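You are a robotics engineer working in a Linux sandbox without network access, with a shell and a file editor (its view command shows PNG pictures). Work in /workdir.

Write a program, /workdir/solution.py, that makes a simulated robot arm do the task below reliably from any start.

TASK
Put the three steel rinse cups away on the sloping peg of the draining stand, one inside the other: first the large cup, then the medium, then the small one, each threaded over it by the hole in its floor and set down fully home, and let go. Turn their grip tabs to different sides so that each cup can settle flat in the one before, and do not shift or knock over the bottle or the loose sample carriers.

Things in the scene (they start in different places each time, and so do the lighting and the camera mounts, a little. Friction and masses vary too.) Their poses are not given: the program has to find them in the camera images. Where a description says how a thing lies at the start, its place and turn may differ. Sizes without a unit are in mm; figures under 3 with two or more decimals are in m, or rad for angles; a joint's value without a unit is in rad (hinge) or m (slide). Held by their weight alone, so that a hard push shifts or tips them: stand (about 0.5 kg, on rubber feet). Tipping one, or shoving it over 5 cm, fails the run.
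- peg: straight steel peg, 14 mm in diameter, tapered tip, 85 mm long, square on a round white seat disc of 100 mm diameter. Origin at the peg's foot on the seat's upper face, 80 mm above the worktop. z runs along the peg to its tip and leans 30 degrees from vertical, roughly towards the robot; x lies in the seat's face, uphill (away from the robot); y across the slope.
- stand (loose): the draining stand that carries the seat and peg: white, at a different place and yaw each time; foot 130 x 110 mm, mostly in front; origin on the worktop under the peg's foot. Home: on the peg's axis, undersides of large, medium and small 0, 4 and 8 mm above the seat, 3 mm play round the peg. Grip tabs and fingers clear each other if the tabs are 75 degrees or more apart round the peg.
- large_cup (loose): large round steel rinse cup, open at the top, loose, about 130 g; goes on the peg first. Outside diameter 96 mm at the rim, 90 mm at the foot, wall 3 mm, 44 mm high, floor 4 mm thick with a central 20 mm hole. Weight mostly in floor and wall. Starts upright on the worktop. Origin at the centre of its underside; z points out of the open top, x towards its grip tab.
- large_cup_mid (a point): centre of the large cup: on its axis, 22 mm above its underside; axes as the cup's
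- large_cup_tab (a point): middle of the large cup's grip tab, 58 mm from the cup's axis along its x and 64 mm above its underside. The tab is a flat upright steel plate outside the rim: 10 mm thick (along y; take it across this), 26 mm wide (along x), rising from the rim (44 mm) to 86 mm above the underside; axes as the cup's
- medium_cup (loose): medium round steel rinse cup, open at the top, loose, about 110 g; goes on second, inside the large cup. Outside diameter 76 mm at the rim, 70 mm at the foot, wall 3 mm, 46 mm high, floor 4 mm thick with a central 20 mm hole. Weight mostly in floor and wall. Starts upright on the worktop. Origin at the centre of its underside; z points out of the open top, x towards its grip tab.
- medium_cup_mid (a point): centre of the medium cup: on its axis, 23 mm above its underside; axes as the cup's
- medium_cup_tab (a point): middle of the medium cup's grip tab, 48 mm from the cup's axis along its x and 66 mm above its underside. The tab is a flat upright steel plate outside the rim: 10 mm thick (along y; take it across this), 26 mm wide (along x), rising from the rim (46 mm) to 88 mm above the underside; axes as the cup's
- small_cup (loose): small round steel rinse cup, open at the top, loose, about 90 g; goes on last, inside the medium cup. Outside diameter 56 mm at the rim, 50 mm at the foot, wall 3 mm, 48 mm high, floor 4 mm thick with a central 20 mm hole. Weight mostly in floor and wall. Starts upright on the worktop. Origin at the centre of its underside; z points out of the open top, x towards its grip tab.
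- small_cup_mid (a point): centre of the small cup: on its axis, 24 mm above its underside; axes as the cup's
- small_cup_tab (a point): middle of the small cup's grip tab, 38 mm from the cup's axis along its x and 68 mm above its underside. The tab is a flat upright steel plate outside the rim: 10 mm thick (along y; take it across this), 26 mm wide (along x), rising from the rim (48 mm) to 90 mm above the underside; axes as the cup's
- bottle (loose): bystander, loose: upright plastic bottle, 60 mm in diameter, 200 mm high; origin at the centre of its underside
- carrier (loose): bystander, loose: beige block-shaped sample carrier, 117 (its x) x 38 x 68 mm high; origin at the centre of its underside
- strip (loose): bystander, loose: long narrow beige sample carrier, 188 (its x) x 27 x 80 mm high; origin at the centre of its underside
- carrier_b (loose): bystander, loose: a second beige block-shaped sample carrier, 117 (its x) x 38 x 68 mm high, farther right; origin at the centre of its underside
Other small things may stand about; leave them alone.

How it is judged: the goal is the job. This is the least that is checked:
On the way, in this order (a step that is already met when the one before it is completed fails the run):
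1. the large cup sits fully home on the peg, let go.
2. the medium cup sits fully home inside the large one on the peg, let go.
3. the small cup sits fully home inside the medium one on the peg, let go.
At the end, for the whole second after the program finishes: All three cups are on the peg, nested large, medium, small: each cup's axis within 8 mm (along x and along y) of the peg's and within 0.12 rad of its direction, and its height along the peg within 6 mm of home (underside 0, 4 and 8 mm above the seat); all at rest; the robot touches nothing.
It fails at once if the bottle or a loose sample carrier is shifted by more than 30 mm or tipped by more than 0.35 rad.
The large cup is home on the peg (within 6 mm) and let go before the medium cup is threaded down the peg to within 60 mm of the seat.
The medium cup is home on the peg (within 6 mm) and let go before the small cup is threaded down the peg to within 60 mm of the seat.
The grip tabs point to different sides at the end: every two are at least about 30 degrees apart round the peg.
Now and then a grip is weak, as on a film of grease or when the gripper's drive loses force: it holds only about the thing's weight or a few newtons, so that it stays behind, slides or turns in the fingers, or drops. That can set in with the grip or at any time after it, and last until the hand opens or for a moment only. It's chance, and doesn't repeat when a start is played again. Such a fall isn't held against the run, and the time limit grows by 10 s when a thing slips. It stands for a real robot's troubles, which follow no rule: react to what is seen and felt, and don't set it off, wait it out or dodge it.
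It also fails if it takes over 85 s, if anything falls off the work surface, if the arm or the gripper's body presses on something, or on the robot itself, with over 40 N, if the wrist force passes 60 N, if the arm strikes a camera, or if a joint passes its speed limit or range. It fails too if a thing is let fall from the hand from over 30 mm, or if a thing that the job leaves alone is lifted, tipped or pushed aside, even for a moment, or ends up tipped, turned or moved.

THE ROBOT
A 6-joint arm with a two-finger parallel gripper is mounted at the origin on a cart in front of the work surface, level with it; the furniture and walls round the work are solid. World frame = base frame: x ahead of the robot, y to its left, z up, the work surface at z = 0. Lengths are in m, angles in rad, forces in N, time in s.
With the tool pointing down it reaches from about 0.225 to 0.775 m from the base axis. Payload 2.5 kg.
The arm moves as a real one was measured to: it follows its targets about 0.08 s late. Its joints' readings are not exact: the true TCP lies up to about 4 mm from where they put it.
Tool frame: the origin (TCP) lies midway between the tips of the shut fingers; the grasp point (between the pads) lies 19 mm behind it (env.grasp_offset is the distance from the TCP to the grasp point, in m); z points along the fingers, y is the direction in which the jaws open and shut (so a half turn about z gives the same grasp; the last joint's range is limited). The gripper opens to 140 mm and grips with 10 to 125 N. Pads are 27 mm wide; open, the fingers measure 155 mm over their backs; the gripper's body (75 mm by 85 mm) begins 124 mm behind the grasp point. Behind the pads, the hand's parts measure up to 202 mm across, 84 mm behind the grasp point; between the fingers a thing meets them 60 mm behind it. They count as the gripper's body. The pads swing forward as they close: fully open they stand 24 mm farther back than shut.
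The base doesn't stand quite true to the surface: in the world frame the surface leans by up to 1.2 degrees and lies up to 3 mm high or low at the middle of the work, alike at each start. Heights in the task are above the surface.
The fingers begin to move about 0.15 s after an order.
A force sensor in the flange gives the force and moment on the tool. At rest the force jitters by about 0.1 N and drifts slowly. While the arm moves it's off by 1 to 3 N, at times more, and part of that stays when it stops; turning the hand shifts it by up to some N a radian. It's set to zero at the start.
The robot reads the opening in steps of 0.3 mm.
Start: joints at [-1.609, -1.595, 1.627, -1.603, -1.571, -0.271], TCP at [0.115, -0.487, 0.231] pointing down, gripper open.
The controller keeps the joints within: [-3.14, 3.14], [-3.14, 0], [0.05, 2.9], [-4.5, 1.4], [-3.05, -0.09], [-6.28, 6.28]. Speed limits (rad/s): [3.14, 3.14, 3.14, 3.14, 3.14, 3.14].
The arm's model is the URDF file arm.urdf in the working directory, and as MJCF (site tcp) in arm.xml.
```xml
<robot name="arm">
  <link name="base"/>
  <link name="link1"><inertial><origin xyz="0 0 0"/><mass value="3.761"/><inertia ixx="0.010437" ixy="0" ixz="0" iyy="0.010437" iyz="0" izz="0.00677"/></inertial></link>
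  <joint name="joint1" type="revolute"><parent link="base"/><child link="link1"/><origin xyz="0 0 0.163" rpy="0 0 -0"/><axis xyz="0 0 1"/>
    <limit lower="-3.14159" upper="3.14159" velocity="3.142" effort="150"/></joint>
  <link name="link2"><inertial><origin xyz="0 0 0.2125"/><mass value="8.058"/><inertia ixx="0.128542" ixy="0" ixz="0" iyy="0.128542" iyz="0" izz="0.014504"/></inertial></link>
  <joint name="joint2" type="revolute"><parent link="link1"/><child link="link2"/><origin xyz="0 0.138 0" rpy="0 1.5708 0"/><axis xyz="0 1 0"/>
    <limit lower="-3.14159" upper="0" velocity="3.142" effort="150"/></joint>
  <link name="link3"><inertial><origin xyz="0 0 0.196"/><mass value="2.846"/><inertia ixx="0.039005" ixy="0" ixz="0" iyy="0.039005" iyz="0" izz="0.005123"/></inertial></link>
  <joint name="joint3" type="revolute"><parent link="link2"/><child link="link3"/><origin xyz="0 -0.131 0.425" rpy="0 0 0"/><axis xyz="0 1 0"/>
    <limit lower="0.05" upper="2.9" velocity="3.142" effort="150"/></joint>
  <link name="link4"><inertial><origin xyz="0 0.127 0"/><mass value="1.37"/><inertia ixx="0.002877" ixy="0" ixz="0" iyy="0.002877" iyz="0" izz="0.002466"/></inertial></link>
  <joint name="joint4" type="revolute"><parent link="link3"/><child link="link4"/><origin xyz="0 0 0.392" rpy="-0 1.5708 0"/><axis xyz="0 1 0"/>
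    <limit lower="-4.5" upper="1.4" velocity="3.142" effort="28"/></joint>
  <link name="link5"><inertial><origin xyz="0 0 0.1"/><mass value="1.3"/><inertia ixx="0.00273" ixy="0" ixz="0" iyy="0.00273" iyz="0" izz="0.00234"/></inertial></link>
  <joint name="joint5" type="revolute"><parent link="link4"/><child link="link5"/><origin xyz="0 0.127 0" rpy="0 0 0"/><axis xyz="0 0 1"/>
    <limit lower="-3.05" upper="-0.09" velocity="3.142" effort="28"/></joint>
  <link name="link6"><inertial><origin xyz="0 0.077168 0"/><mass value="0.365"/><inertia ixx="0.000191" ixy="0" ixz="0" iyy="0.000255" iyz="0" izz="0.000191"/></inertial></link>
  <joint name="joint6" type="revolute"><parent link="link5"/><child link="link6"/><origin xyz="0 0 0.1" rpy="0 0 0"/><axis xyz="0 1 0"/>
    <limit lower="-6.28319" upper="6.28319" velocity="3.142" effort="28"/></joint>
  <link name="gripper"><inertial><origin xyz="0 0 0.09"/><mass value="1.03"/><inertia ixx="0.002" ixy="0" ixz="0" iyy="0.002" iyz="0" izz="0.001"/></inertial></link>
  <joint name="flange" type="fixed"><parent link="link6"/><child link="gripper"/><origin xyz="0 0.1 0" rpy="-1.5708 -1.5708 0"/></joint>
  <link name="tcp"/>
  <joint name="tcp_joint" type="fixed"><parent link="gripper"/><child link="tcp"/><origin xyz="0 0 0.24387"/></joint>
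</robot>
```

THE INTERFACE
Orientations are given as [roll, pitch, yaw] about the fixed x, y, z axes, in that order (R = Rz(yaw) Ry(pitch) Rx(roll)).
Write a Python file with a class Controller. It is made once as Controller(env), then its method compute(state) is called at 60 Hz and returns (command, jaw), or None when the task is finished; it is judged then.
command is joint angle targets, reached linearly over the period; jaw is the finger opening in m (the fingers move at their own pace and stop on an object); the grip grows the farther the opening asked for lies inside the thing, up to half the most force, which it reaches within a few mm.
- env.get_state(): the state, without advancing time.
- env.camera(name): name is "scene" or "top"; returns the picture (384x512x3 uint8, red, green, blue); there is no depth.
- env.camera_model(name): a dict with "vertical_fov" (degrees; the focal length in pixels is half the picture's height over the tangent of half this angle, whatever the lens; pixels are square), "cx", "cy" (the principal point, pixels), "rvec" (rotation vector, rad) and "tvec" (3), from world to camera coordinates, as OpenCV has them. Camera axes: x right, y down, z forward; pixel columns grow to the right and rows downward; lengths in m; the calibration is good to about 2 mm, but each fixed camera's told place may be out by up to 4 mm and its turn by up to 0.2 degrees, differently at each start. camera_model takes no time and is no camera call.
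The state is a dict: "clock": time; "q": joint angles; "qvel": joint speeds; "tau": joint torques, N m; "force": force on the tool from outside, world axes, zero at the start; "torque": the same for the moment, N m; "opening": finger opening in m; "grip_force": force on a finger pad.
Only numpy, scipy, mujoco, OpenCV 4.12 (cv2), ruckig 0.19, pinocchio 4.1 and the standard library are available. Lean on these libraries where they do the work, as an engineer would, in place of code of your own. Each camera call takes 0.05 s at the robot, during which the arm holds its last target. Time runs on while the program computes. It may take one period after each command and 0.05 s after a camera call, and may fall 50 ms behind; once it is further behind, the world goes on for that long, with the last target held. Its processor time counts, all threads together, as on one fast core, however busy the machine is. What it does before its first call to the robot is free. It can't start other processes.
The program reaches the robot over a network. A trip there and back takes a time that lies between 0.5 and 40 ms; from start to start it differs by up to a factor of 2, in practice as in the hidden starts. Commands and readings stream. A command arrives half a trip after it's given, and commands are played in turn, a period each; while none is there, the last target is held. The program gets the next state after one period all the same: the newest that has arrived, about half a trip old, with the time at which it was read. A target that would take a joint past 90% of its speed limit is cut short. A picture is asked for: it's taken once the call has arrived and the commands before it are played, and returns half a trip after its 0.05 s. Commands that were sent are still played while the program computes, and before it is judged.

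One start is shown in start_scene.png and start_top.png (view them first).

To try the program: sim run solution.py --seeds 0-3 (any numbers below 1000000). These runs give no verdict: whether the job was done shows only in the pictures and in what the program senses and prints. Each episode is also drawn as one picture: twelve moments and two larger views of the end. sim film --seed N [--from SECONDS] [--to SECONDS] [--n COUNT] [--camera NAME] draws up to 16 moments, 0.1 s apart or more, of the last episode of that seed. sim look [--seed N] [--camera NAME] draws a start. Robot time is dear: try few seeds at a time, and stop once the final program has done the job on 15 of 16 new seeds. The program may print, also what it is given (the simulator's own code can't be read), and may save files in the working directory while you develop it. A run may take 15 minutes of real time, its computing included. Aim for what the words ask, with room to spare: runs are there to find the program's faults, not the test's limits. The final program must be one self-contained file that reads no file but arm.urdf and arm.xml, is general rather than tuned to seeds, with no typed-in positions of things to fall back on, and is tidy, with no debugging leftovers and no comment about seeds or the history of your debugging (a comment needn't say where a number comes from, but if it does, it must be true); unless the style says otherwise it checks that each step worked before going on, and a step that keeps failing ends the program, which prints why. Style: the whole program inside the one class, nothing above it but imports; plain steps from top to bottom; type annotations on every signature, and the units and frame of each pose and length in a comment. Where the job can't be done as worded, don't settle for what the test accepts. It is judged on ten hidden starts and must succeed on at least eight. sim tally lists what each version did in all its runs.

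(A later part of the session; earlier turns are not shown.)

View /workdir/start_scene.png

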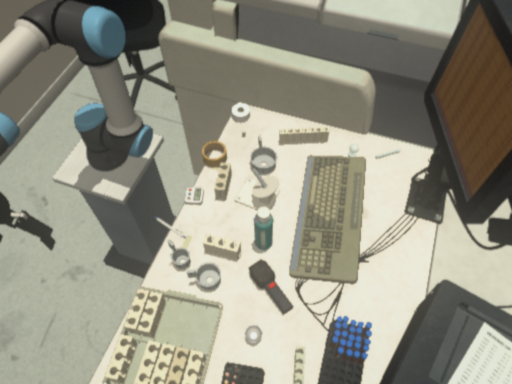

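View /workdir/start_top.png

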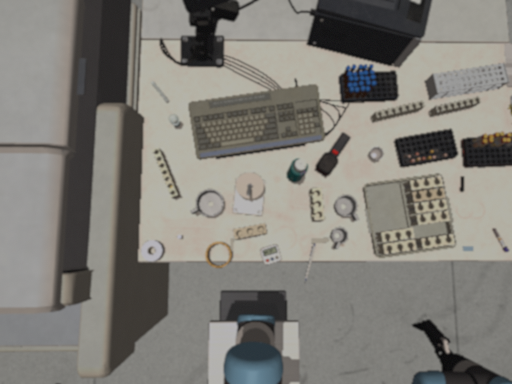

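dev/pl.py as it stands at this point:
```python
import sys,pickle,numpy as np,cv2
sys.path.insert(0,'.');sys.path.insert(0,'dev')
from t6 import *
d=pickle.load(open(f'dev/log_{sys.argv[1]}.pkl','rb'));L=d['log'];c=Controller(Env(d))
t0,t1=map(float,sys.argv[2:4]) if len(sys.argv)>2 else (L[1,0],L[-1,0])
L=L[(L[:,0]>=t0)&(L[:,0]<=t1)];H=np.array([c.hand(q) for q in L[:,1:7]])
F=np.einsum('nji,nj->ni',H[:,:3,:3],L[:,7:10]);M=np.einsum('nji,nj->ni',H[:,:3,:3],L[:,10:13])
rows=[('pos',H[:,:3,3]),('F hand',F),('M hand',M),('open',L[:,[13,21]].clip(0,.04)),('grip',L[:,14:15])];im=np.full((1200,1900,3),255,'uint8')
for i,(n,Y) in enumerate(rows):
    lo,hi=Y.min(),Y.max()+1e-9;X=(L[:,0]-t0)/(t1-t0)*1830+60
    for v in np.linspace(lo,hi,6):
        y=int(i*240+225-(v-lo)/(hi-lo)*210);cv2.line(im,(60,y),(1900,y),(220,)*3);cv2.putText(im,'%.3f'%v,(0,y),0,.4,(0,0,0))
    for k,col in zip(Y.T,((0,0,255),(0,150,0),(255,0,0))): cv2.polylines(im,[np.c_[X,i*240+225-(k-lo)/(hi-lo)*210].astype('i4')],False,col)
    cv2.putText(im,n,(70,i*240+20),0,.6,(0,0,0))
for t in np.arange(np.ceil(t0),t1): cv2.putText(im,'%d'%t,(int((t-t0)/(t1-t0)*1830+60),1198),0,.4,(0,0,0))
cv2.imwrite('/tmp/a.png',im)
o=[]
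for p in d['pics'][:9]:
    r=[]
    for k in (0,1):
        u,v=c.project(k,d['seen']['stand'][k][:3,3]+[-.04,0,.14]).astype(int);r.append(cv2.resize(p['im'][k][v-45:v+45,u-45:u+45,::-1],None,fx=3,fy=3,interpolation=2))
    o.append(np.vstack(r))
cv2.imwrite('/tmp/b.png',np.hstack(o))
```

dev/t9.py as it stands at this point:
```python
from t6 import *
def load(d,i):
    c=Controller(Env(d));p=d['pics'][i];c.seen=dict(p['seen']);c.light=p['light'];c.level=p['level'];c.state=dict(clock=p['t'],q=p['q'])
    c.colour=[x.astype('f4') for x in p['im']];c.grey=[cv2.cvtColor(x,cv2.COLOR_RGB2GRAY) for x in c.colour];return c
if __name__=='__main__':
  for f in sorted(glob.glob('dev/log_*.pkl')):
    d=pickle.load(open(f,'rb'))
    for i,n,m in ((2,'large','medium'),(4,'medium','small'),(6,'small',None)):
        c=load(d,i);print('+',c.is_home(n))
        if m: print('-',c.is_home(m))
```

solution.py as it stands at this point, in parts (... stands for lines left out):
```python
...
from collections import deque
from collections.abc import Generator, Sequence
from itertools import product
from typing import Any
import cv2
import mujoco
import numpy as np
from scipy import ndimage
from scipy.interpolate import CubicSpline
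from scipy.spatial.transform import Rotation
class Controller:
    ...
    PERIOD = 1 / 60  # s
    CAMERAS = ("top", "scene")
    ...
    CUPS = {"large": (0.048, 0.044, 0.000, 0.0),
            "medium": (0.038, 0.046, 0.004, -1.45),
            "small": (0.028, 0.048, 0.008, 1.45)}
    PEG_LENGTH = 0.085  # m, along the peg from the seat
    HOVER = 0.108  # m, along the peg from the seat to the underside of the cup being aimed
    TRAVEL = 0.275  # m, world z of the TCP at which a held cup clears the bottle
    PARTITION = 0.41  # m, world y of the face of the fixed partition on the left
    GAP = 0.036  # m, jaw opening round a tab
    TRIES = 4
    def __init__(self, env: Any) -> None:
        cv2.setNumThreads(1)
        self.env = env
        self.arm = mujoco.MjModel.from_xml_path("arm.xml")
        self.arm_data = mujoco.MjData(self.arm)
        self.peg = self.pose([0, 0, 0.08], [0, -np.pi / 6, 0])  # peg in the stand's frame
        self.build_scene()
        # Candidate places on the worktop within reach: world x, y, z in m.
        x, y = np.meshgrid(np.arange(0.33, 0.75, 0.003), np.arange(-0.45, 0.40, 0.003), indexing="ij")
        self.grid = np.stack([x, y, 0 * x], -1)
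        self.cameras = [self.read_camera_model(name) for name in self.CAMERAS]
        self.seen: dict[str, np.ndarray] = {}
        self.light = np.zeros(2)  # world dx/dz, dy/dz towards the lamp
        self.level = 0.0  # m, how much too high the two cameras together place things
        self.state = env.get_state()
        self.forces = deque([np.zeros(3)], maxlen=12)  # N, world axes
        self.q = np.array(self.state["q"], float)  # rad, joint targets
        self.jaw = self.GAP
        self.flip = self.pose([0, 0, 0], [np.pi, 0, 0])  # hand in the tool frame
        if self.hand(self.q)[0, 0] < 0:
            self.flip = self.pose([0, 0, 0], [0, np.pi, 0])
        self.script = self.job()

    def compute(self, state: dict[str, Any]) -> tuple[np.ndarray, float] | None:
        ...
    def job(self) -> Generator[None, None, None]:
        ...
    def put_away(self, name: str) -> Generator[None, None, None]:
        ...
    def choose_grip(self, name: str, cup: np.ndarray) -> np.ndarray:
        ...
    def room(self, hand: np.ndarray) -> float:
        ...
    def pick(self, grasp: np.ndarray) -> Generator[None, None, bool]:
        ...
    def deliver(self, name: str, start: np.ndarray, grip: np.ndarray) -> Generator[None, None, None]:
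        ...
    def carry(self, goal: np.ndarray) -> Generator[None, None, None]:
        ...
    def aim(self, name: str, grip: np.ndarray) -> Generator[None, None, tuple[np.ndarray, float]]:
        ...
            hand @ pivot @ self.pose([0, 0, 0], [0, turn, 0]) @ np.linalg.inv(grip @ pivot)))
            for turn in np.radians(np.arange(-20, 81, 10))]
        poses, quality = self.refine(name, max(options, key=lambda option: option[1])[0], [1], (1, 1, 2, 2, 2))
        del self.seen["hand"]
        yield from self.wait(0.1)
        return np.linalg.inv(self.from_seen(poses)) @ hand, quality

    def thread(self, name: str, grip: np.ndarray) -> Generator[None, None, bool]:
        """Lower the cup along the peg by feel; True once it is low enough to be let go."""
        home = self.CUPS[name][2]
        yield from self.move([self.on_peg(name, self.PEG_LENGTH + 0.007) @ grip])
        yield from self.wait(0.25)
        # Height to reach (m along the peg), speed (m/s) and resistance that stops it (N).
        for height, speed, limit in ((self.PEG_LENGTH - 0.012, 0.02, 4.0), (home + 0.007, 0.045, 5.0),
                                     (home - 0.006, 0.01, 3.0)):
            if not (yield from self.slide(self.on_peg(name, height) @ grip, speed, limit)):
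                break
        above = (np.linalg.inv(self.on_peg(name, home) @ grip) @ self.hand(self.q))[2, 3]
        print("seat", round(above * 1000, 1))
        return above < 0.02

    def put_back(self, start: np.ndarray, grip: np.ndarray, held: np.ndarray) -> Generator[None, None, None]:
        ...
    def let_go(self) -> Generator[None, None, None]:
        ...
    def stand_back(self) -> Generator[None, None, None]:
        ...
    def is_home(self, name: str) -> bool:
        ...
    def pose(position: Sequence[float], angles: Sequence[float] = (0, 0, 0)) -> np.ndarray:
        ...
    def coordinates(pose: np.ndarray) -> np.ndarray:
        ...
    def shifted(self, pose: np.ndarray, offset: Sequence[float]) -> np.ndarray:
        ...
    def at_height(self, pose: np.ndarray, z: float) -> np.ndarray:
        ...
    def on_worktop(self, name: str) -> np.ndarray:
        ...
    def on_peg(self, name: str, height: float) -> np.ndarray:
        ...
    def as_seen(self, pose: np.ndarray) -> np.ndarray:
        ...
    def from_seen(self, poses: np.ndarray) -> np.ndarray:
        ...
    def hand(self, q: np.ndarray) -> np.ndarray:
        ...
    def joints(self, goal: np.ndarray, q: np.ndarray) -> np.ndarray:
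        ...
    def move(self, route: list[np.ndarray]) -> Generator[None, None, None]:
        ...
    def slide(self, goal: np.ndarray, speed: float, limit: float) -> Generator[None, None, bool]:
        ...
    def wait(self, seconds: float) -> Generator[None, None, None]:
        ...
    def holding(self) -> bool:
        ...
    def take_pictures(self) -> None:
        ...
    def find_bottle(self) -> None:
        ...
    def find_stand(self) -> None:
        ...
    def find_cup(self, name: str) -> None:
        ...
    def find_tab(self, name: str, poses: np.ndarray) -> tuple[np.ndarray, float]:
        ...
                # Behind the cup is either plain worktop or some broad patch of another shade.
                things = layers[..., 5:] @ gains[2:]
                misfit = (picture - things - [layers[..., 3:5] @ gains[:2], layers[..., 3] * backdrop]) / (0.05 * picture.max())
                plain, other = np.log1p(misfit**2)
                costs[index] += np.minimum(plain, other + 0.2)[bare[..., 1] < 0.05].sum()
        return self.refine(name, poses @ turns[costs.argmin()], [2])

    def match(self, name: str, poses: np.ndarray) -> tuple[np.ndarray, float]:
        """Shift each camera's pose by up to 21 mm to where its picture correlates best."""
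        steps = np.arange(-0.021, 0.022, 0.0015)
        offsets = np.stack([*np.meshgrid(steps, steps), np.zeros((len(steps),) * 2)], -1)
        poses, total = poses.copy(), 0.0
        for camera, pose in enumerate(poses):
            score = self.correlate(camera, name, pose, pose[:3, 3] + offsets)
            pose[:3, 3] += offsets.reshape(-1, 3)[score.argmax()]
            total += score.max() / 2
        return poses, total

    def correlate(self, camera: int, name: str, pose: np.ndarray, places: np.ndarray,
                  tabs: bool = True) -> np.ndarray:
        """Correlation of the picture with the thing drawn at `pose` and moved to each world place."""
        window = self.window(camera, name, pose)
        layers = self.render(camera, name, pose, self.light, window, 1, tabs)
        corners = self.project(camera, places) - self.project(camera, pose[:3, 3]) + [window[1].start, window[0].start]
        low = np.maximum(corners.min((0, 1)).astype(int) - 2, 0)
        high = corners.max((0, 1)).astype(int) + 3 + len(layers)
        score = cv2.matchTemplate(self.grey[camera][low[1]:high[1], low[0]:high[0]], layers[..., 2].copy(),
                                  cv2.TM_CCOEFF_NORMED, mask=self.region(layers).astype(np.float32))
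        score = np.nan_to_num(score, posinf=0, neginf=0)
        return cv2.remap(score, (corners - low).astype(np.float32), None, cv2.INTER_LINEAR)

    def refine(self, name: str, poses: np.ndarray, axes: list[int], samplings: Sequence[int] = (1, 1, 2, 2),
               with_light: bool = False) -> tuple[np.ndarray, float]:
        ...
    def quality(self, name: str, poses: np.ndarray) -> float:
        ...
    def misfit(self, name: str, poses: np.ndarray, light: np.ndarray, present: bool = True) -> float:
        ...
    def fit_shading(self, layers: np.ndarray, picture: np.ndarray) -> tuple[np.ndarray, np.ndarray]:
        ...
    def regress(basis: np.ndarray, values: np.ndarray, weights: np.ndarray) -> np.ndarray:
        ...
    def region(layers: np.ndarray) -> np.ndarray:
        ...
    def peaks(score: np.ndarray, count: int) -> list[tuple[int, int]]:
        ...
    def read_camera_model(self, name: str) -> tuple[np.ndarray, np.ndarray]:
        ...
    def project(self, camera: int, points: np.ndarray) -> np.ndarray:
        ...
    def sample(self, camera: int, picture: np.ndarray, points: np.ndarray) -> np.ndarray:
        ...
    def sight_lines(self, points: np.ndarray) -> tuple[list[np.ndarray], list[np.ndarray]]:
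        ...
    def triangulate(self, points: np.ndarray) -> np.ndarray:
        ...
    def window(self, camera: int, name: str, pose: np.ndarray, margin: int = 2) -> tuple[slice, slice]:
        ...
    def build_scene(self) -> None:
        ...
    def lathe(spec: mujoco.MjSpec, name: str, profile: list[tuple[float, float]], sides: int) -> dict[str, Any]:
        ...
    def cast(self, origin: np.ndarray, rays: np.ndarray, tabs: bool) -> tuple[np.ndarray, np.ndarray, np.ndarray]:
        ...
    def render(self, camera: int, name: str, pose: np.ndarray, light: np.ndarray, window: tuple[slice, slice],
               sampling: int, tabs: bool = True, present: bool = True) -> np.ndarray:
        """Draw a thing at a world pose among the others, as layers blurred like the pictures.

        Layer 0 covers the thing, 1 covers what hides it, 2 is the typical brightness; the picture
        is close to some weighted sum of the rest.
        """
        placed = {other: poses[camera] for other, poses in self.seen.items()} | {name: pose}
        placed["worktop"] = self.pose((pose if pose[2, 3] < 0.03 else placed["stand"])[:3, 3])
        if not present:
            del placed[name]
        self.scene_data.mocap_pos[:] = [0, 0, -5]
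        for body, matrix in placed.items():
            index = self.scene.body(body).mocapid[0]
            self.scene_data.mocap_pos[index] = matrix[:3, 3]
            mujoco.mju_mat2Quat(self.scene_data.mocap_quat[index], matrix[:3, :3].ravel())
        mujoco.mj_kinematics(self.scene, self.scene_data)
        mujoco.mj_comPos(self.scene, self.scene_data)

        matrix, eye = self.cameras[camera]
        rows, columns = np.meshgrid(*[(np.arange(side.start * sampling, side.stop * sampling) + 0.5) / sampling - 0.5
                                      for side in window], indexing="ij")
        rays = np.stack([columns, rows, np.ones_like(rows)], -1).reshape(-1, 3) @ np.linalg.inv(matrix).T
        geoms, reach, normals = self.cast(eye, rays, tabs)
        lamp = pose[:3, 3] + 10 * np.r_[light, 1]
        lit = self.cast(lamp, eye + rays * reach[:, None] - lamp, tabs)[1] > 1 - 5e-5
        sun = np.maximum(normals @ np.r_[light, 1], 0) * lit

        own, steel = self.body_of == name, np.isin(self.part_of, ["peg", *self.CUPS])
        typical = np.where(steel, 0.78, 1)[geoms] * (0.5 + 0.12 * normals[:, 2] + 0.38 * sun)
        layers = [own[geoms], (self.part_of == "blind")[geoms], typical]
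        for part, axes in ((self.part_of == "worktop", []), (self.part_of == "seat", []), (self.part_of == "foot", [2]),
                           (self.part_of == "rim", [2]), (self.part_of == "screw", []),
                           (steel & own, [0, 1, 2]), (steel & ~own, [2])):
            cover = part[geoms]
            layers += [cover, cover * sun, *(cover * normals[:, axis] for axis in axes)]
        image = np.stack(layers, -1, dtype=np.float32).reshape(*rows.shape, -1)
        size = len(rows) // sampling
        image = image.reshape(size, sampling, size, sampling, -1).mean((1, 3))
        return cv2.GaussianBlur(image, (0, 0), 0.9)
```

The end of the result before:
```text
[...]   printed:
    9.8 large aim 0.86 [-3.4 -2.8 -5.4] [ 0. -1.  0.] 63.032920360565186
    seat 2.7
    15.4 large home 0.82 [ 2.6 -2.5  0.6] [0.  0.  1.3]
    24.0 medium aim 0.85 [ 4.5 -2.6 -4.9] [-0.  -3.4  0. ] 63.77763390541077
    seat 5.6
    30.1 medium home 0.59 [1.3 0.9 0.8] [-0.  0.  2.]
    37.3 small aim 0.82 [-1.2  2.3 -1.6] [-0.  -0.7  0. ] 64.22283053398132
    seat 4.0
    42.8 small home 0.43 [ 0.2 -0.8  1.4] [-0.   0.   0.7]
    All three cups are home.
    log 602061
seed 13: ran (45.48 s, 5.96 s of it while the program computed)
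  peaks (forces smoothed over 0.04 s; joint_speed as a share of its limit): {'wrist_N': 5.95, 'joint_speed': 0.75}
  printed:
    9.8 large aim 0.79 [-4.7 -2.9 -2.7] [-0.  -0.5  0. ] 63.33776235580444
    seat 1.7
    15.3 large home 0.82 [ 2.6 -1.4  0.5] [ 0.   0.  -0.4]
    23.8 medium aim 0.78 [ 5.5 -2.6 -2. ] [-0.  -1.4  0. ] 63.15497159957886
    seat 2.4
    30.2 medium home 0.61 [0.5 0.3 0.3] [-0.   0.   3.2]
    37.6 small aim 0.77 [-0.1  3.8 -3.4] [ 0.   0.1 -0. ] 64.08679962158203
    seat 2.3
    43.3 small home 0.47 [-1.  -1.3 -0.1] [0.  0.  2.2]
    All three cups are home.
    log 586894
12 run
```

```bash
cd /workdir; python dev/pl.py 603614 21 36; cp /tmp/a.png /tmp/a9.png;cp /tmp/b.png /tmp/b9.png; python dev/pl.py 597617 28 42; ls pics | tail -14; sim film --seed 10 --from 31 --to 42 --n 12
```

View /tmp/b.png

View /tmp/a.png

View /tmp/a9.png

View /tmp/b9.png

```text
film_18_1.png
film_30_10.png
film_30_11.png
film_30_12.png
film_30_13.png
film_30_2.png
film_30_3.png
film_30_4.png
film_30_5.png
film_30_6.png
film_30_7.png
film_30_8.png
film_30_9.png
look_1.png
picture: /workdir/pics/part_0_10.png
```

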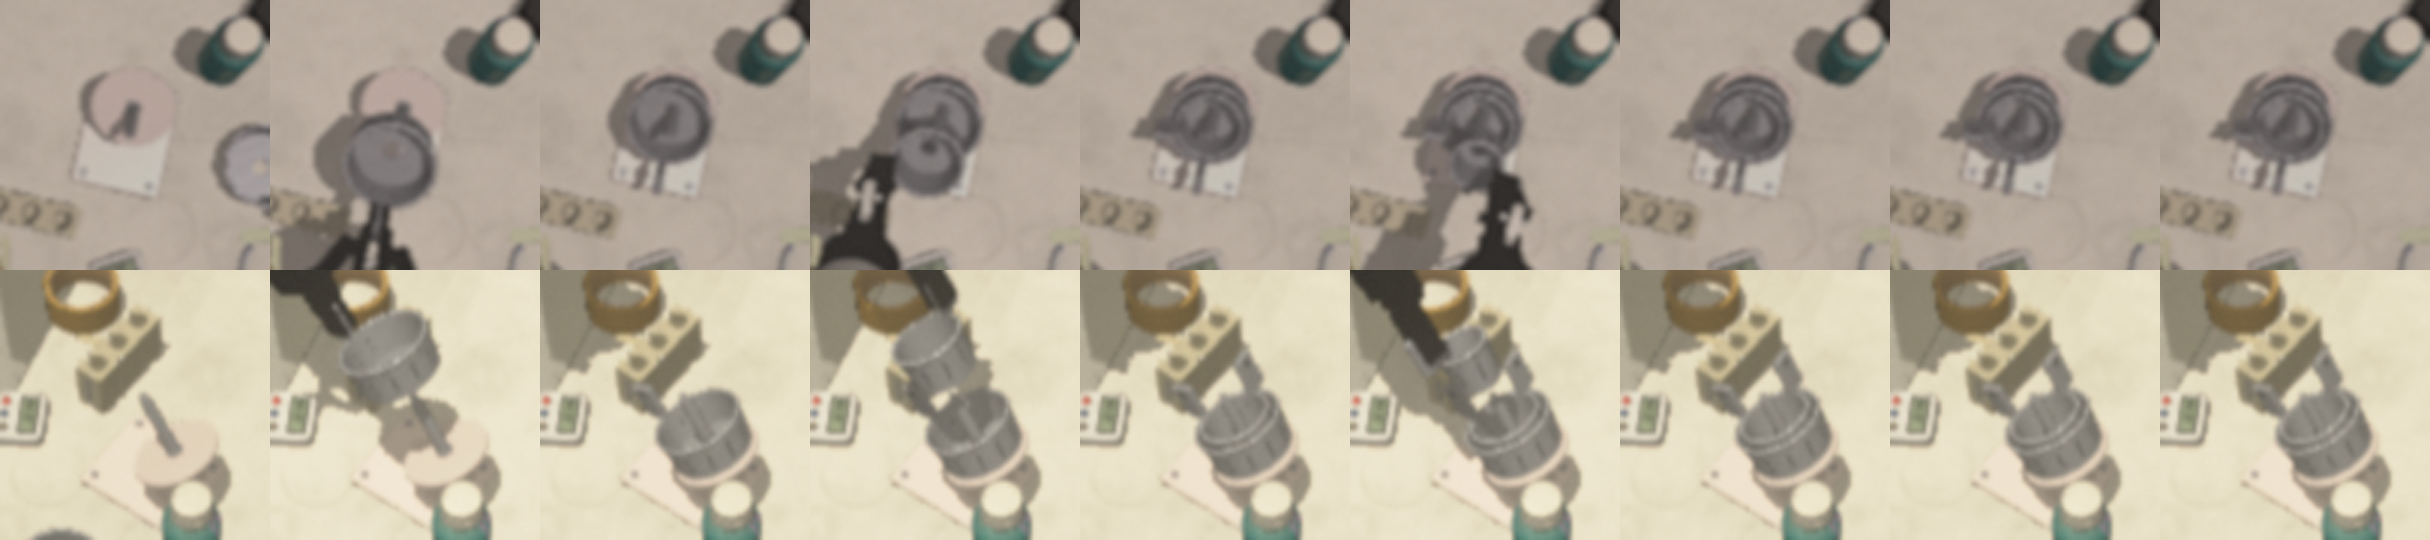

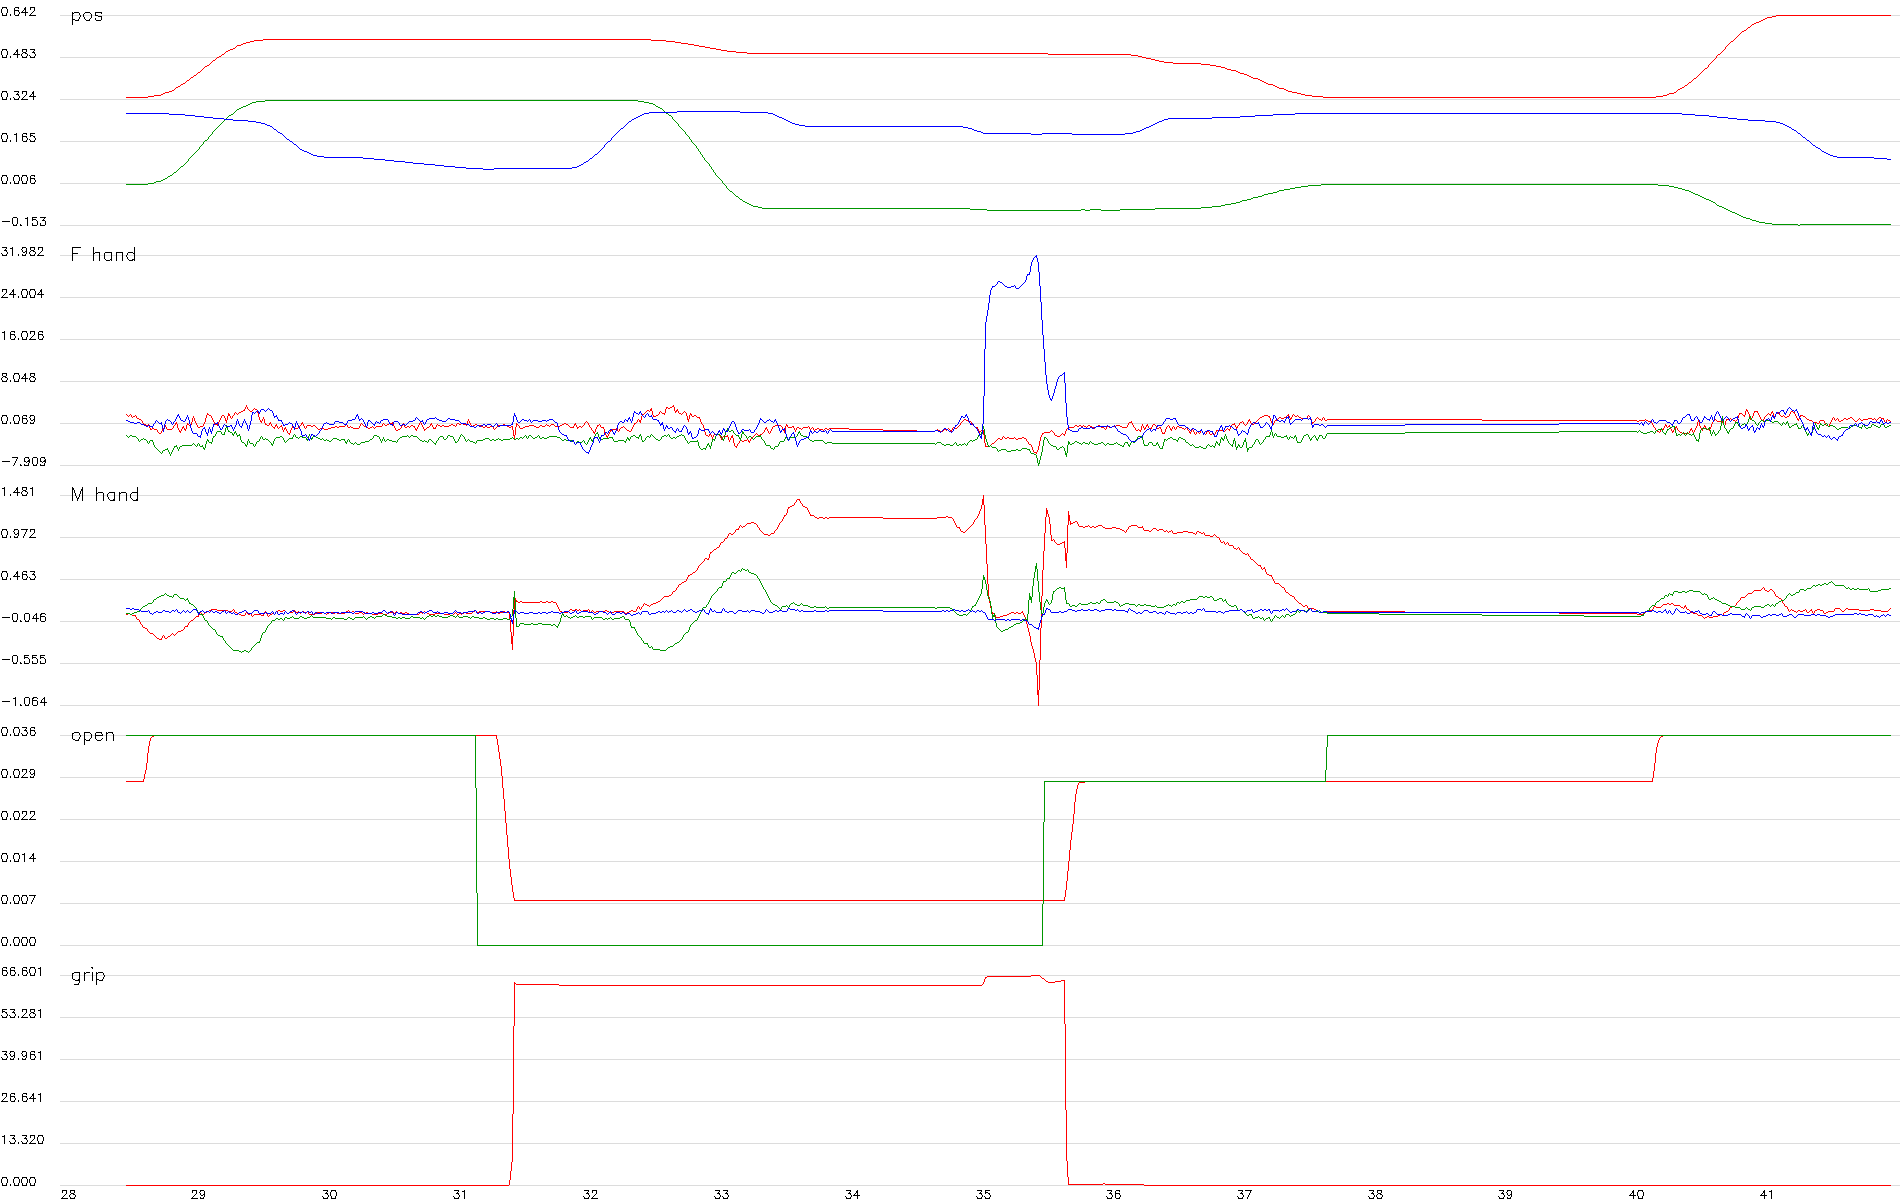

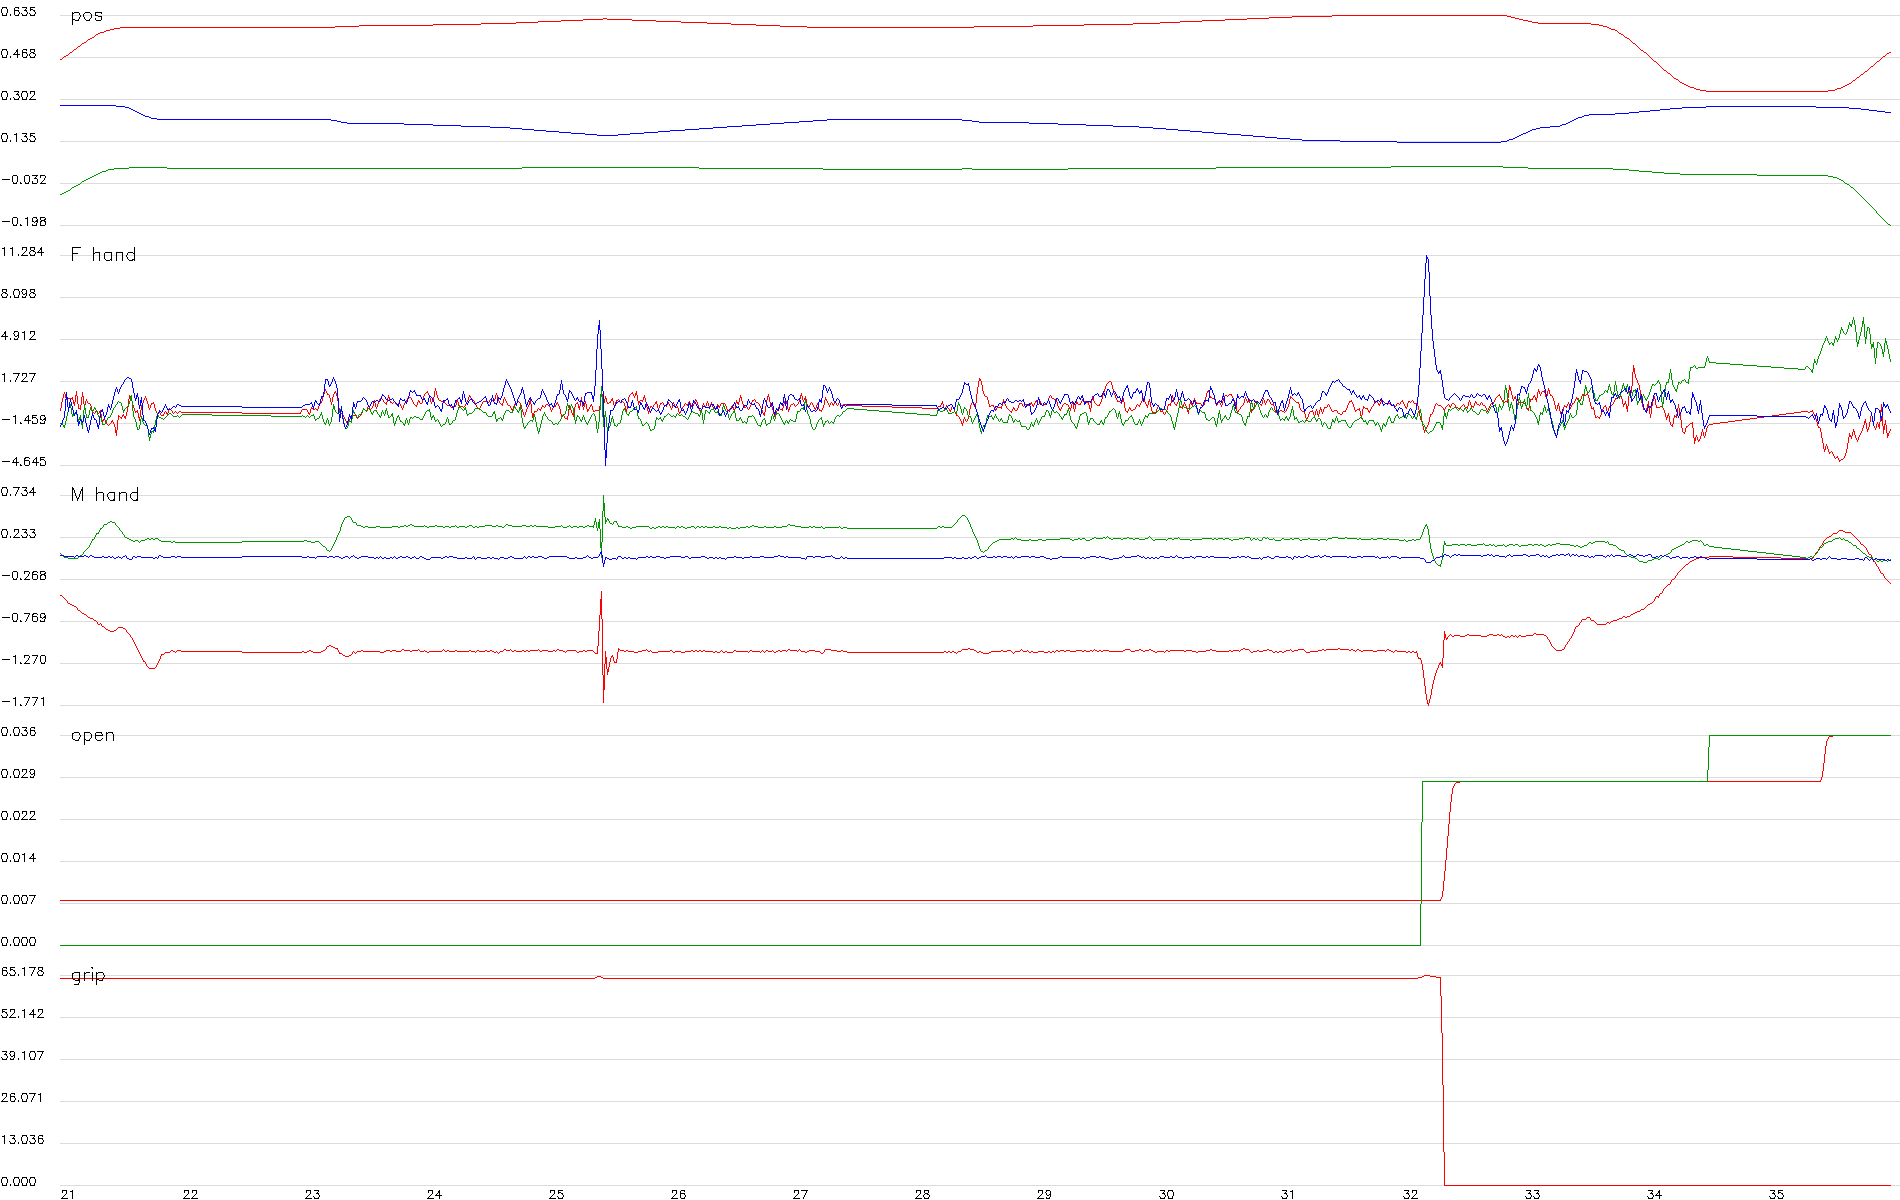

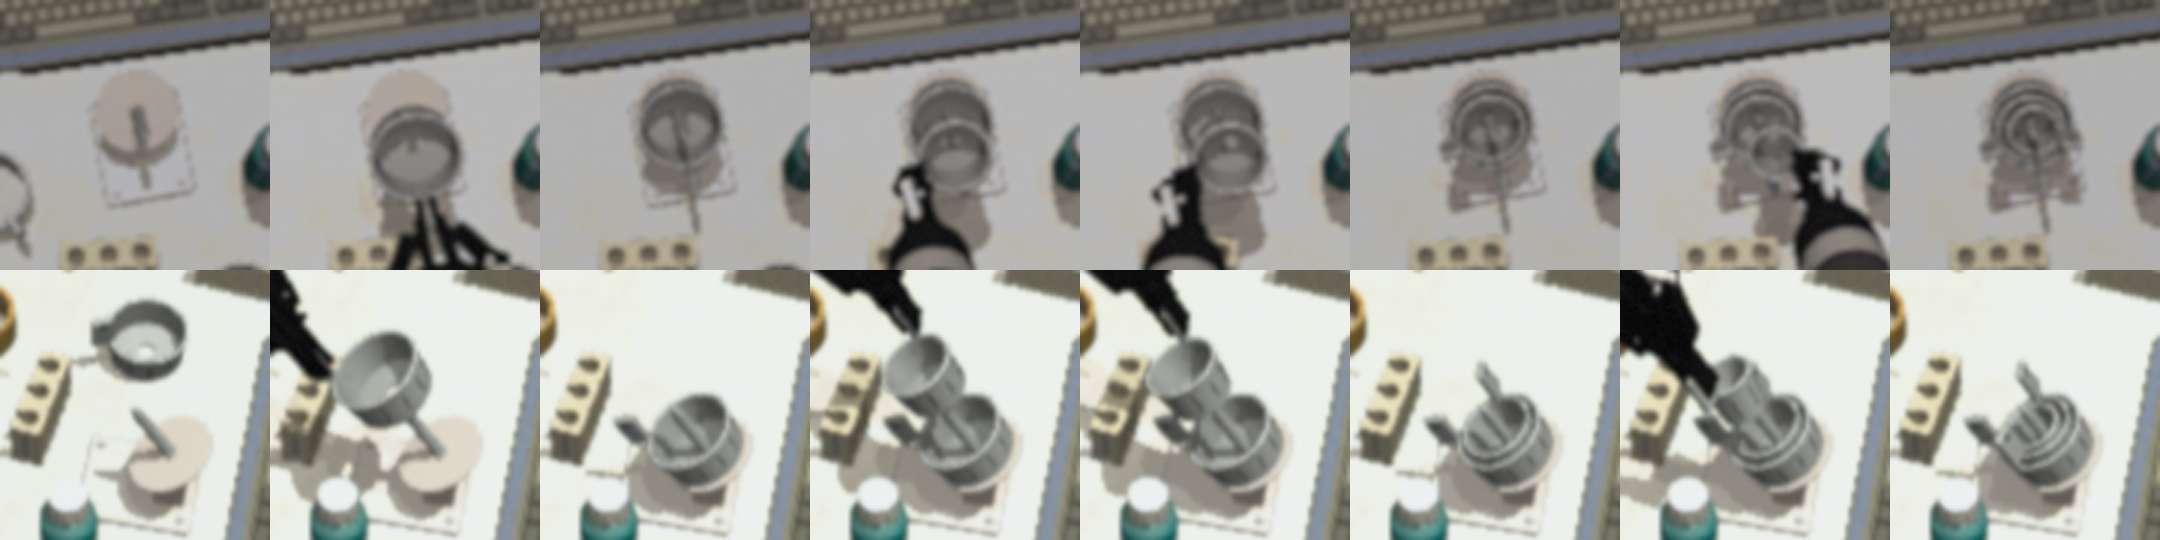

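View /workdir/pics/film_30_10.png

```bash
cd /workdir; python - <<'E'
s=open('solution.py').read()
a=s.index('    def aim(');b=s.index('    def thread(')
s=s[:a]+'''    def aim(self, name: str, grip: np.ndarray, backdrop: list[np.ndarray]) -> tuple[np.ndarray, float]:
        """Measure the held cup against the peg: the hand in the cup's frame, and the fit's quality."""
        hand = self.hand(self.state["q"])
        self.take_pictures()
        self.seen["hand"], self.backdrop = self.as_seen(hand), backdrop
        pivot = self.pose([0, 0, self.env.grasp_offset])  # between the pads, in the hand frame
        # The pads let the cup turn about the hand's y and slide along its x and z, m.
        slides = np.mgrid[-0.018:0.018:19j, -0.008:0.008:9j, -0.028:0.014:22j].reshape(3, 1, -1).T @ hand[:3, :3].T
        options = []
        for turn in np.radians(np.arange(-16, 81, 8)):
            poses = self.as_seen(hand @ pivot @ self.pose([0, 0, 0], [0, turn, 0]) @ np.linalg.inv(grip @ pivot))
            score = sum(self.correlate(camera, name, pose, pose[:3, 3] + slides) for camera, pose in enumerate(poses))
            options.append((score.max(), self.shifted(poses, slides[score.argmax(), 0])))
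        poses, quality = self.refine(name, max(options, key=lambda option: option[0])[1], [1], (1, 1, 2, 2, 2))
        del self.seen["hand"]
        self.backdrop = None
        self.dbg = poses
        return np.linalg.inv(self.from_seen(poses)) @ hand, quality

'''+s[b:]
a=s.index('    def match(');b=s.index('    def correlate(')
s=s[:a]+'''    def find_backdrop(self) -> list[np.ndarray]:
        """Per camera, how much brighter than drawn each pixel round the stand is: the undrawn clutter."""
        backdrop = []
        for camera, pose in enumerate(self.seen["stand"]):
            window = self.window(camera, "stand", pose @ self.pose([-0.04, 0, 0.1]), 16)
            ratio = self.grey[camera][window] / (self.render(camera, "stand", pose, self.light, window, 2)[..., 2] + 0.01)
            backdrop.append(np.ones_like(self.grey[camera]))
            backdrop[-1][window] = ratio / np.percentile(ratio, 70)
        return backdrop

'''+s[b:]
a=s.index('        own, steel = self.body_of');
s=s[:a]+'''        own, steel = self.body_of == name, np.isin(self.part_of, ["peg", *self.CUPS])
        typical = np.where(steel, 0.78, 1)[geoms] * (0.5 + 0.12 * normals[:, 2] + 0.38 * sun)
        layers = [own[geoms], (self.part_of == "blind")[geoms], typical * ~own[geoms]]
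        for part, axes in ((self.part_of == "worktop", []), (self.part_of == "seat", []), (self.part_of == "foot", [2]),
                           (self.part_of == "rim", [2]), (self.part_of == "screw", []),
                           (steel & ~own, [2]), (steel & own, [0, 1, 2])):
            cover = part[geoms]
            layers += [cover, cover * sun, *(cover * normals[:, axis] for axis in axes)]
        size = len(rows) // sampling
        image = np.stack([*layers, typical * own[geoms]], -1, dtype=np.float32)
        image = cv2.GaussianBlur(image.reshape(size, sampling, size, sampling, -1).mean((1, 3)), (0, 0), 0.9)
        if self.backdrop is not None:
            image[..., 2:-6] *= self.backdrop[camera][window][..., None]  # all but the thing's own steel
        image[..., 2] += image[..., -1]
        return image[..., :-1]
'''
s=s.replace("        self.level = 0.0","        self.backdrop: list[np.ndarray] | None = None\n        self.level = 0.0")
open('solution.py','w').write(s)
E
cat > dev/t10.py <<'E'
from t9 import *
def one(f):
    d=pickle.load(open(f,'rb'));out=[];ref=0
    for i,p in enumerate(d['pics']):
        c=load(d,i);H=c.hand(p['q'])
        if i==0: continue
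        if abs(H[0,3]-.33)<.005: ref=i;continue
        n=list(c.CUPS)[sum(c.seen[k][0,2,3]>.04 for k in c.CUPS)]
        r=load(d,ref);r.seen=dict(p['seen']);r.light=p['light'];B=r.find_backdrop()
        start=c.on_worktop(n);L=d['log'];j=np.nonzero((L[1:,14]>20)&(L[:-1,14]<1)&(L[1:,0]<p['t']))[0][-1]
        grip=np.linalg.inv(start)@c.hand(L[j,1:7]);c.take_pictures=lambda:None
        held,q=c.aim(n,grip,B);s=c.coordinates(np.linalg.inv(grip)@held)
        e=(c.on_worktop('stand')@np.linalg.inv(c.seen['stand'])@c.dbg)[:,:3,3]
        print(f[8:14],f'{n:6} {q:.2f}',(s[:3]*1000).round(1),np.degrees(s[4]).round(1),'epi',((e[0]-e[1])[0]*1000).round(1),start[:2,3],round(L[L[:,0]<p['t']][-1,14]))
        out.append((n,c.hand(L[j,1:7]),H,grip,held))
    return out
if __name__=='__main__':
    pickle.dump(Pool(4).map(one,sorted(glob.glob('dev/log_*.pkl'))),open('dev/aims.pkl','wb'))
E
OMP_NUM_THREADS=1 python dev/t10.py | sort -s -k1,1
```

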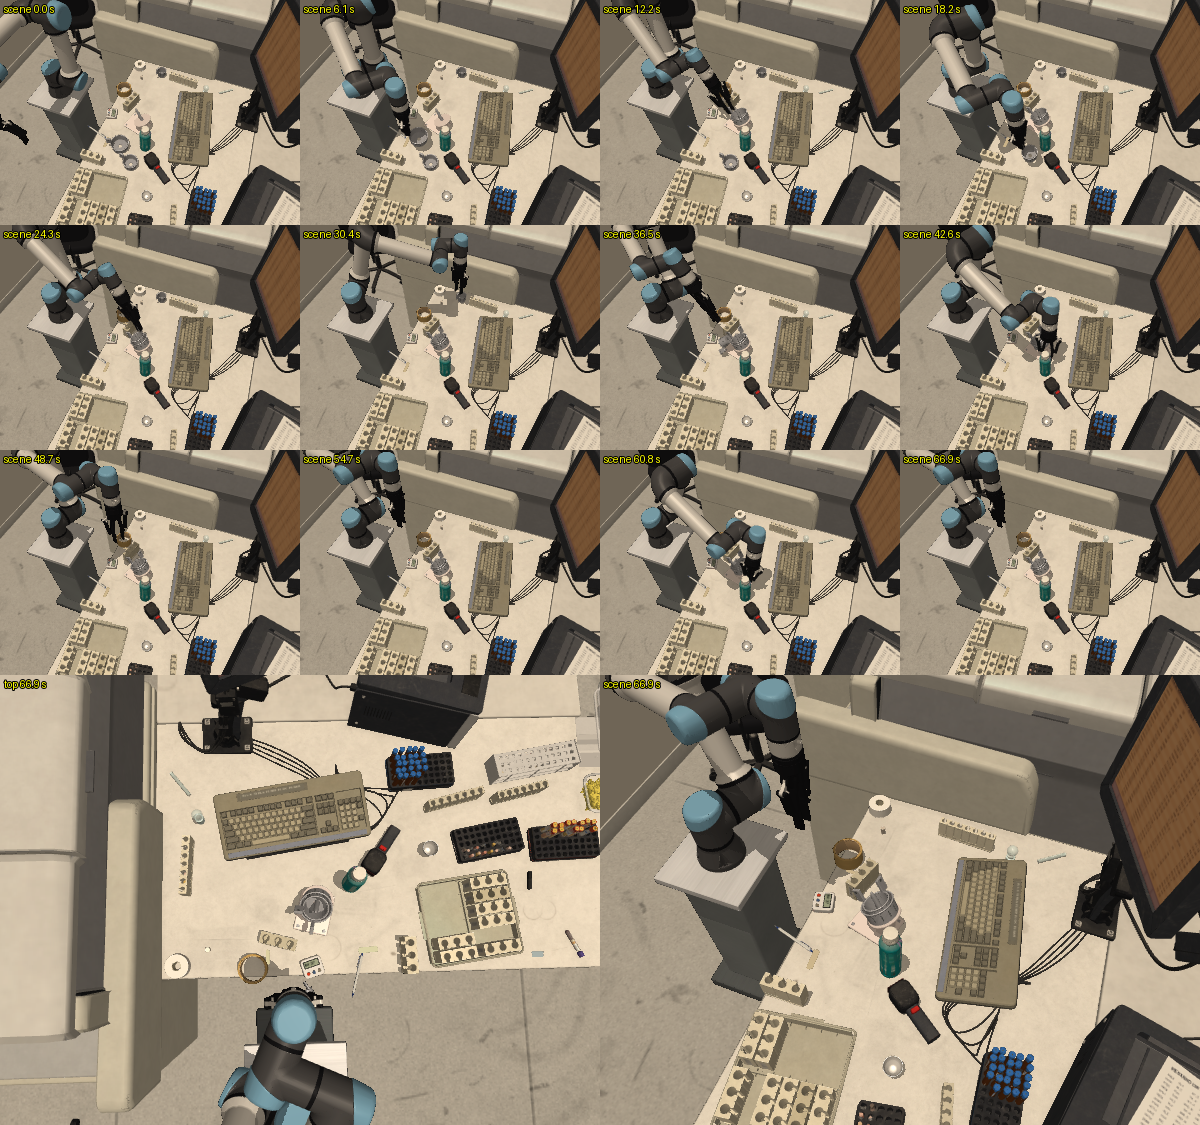

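```text
582094 large  0.86 [-3.8 -3.7 -2.3] -0.7 epi 0.4 [0.5463 0.287 ] 63
582094 medium 0.81 [ 6.6 -1.8 -3.7] -1.9 epi 0.9 [ 0.613  -0.2196] 64
582094 small  -0.00 [15.7  1.6 -5.9] -28.3 epi -3.5 [ 0.4542 -0.2866] 65
602061 large  0.85 [-3.6 -2.8 -6. ] -1.3 epi 0.8 [0.5368 0.2319] 63
602061 medium 0.86 [ 4.9 -2.3 -3.7] -2.5 epi 0.9 [ 0.6047 -0.3025] 64
602061 small  0.85 [-1.   2.3 -1.4] -0.5 epi 1.9 [ 0.5935 -0.2026] 64
603614 large  0.81 [ 1.1 -4.3  5. ] 0.3 epi 0.1 [0.5889 0.1754] 64
603614 medium 0.05 [ 1.2 36.3 12.7] -27.0 epi -11.0 [ 0.4676 -0.1275] 64
603614 medium 0.40 [31.3 -0.1 10.8] -70.8 epi -3.4 [ 0.4676 -0.1275] 64
603614 small  0.81 [2.9 3.7 3.7] -7.7 epi 1.0 [ 0.5644 -0.2366] 68
606410 large  0.89 [ 0.4 -0.4 -0.5] -0.8 epi 1.3 [ 0.5635 -0.0871] 63
606410 medium 0.84 [ 2.5 -3.  -1.7] -3.0 epi 1.8 [ 0.504 -0.257] 64
606410 small  0.84 [-0.6  4.  -3.6] -0.9 epi -0.0 [0.5965 0.2608] 64
613060 large  0.91 [ 1.7 -4.3 -3.1] -1.4 epi 0.3 [ 0.5219 -0.2408] 64
613060 medium 0.81 [ 1.  -1.9  0.6] -2.1 epi 0.1 [0.4119 0.2524] 63
613060 small  0.88 [-3.8  0.5 -1.5] -6.7 epi 1.3 [ 0.591 -0.343] 68
multiprocessing.pool.RemoteTraceback: 
"""
Traceback (most recent call last):
  File "/workdir/dev/t10.py", line 10, in one
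    start=c.on_worktop(n);L=d['log'];j=np.nonzero((L[1:,14]>20)&(L[:-1,14]<1)&(L[1:,0]<p['t']))[0][-1]
                                       ~~~~~~~~~~~~~~~~~~~~~~~~~~~~~~~~~~~~~~~~~~~~~~~~~~~~~~~~~~~^^^^
IndexError: index -1 is out of bounds for axis 0 with size 0
"""

The above exception was the direct cause of the following exception:

Traceback (most recent call last):
  File "/workdir/dev/t10.py", line 18, in <module>
    pickle.dump(Pool(4).map(one,sorted(glob.glob('dev/log_*.pkl'))),open('dev/aims.pkl','wb'))
                ~~~~~~~~~~~^^^^^^^^^^^^^^^^^^^^^^^^^^^^^^^^^^^^^^^^
IndexError: index -1 is out of bounds for axis 0 with size 0
```

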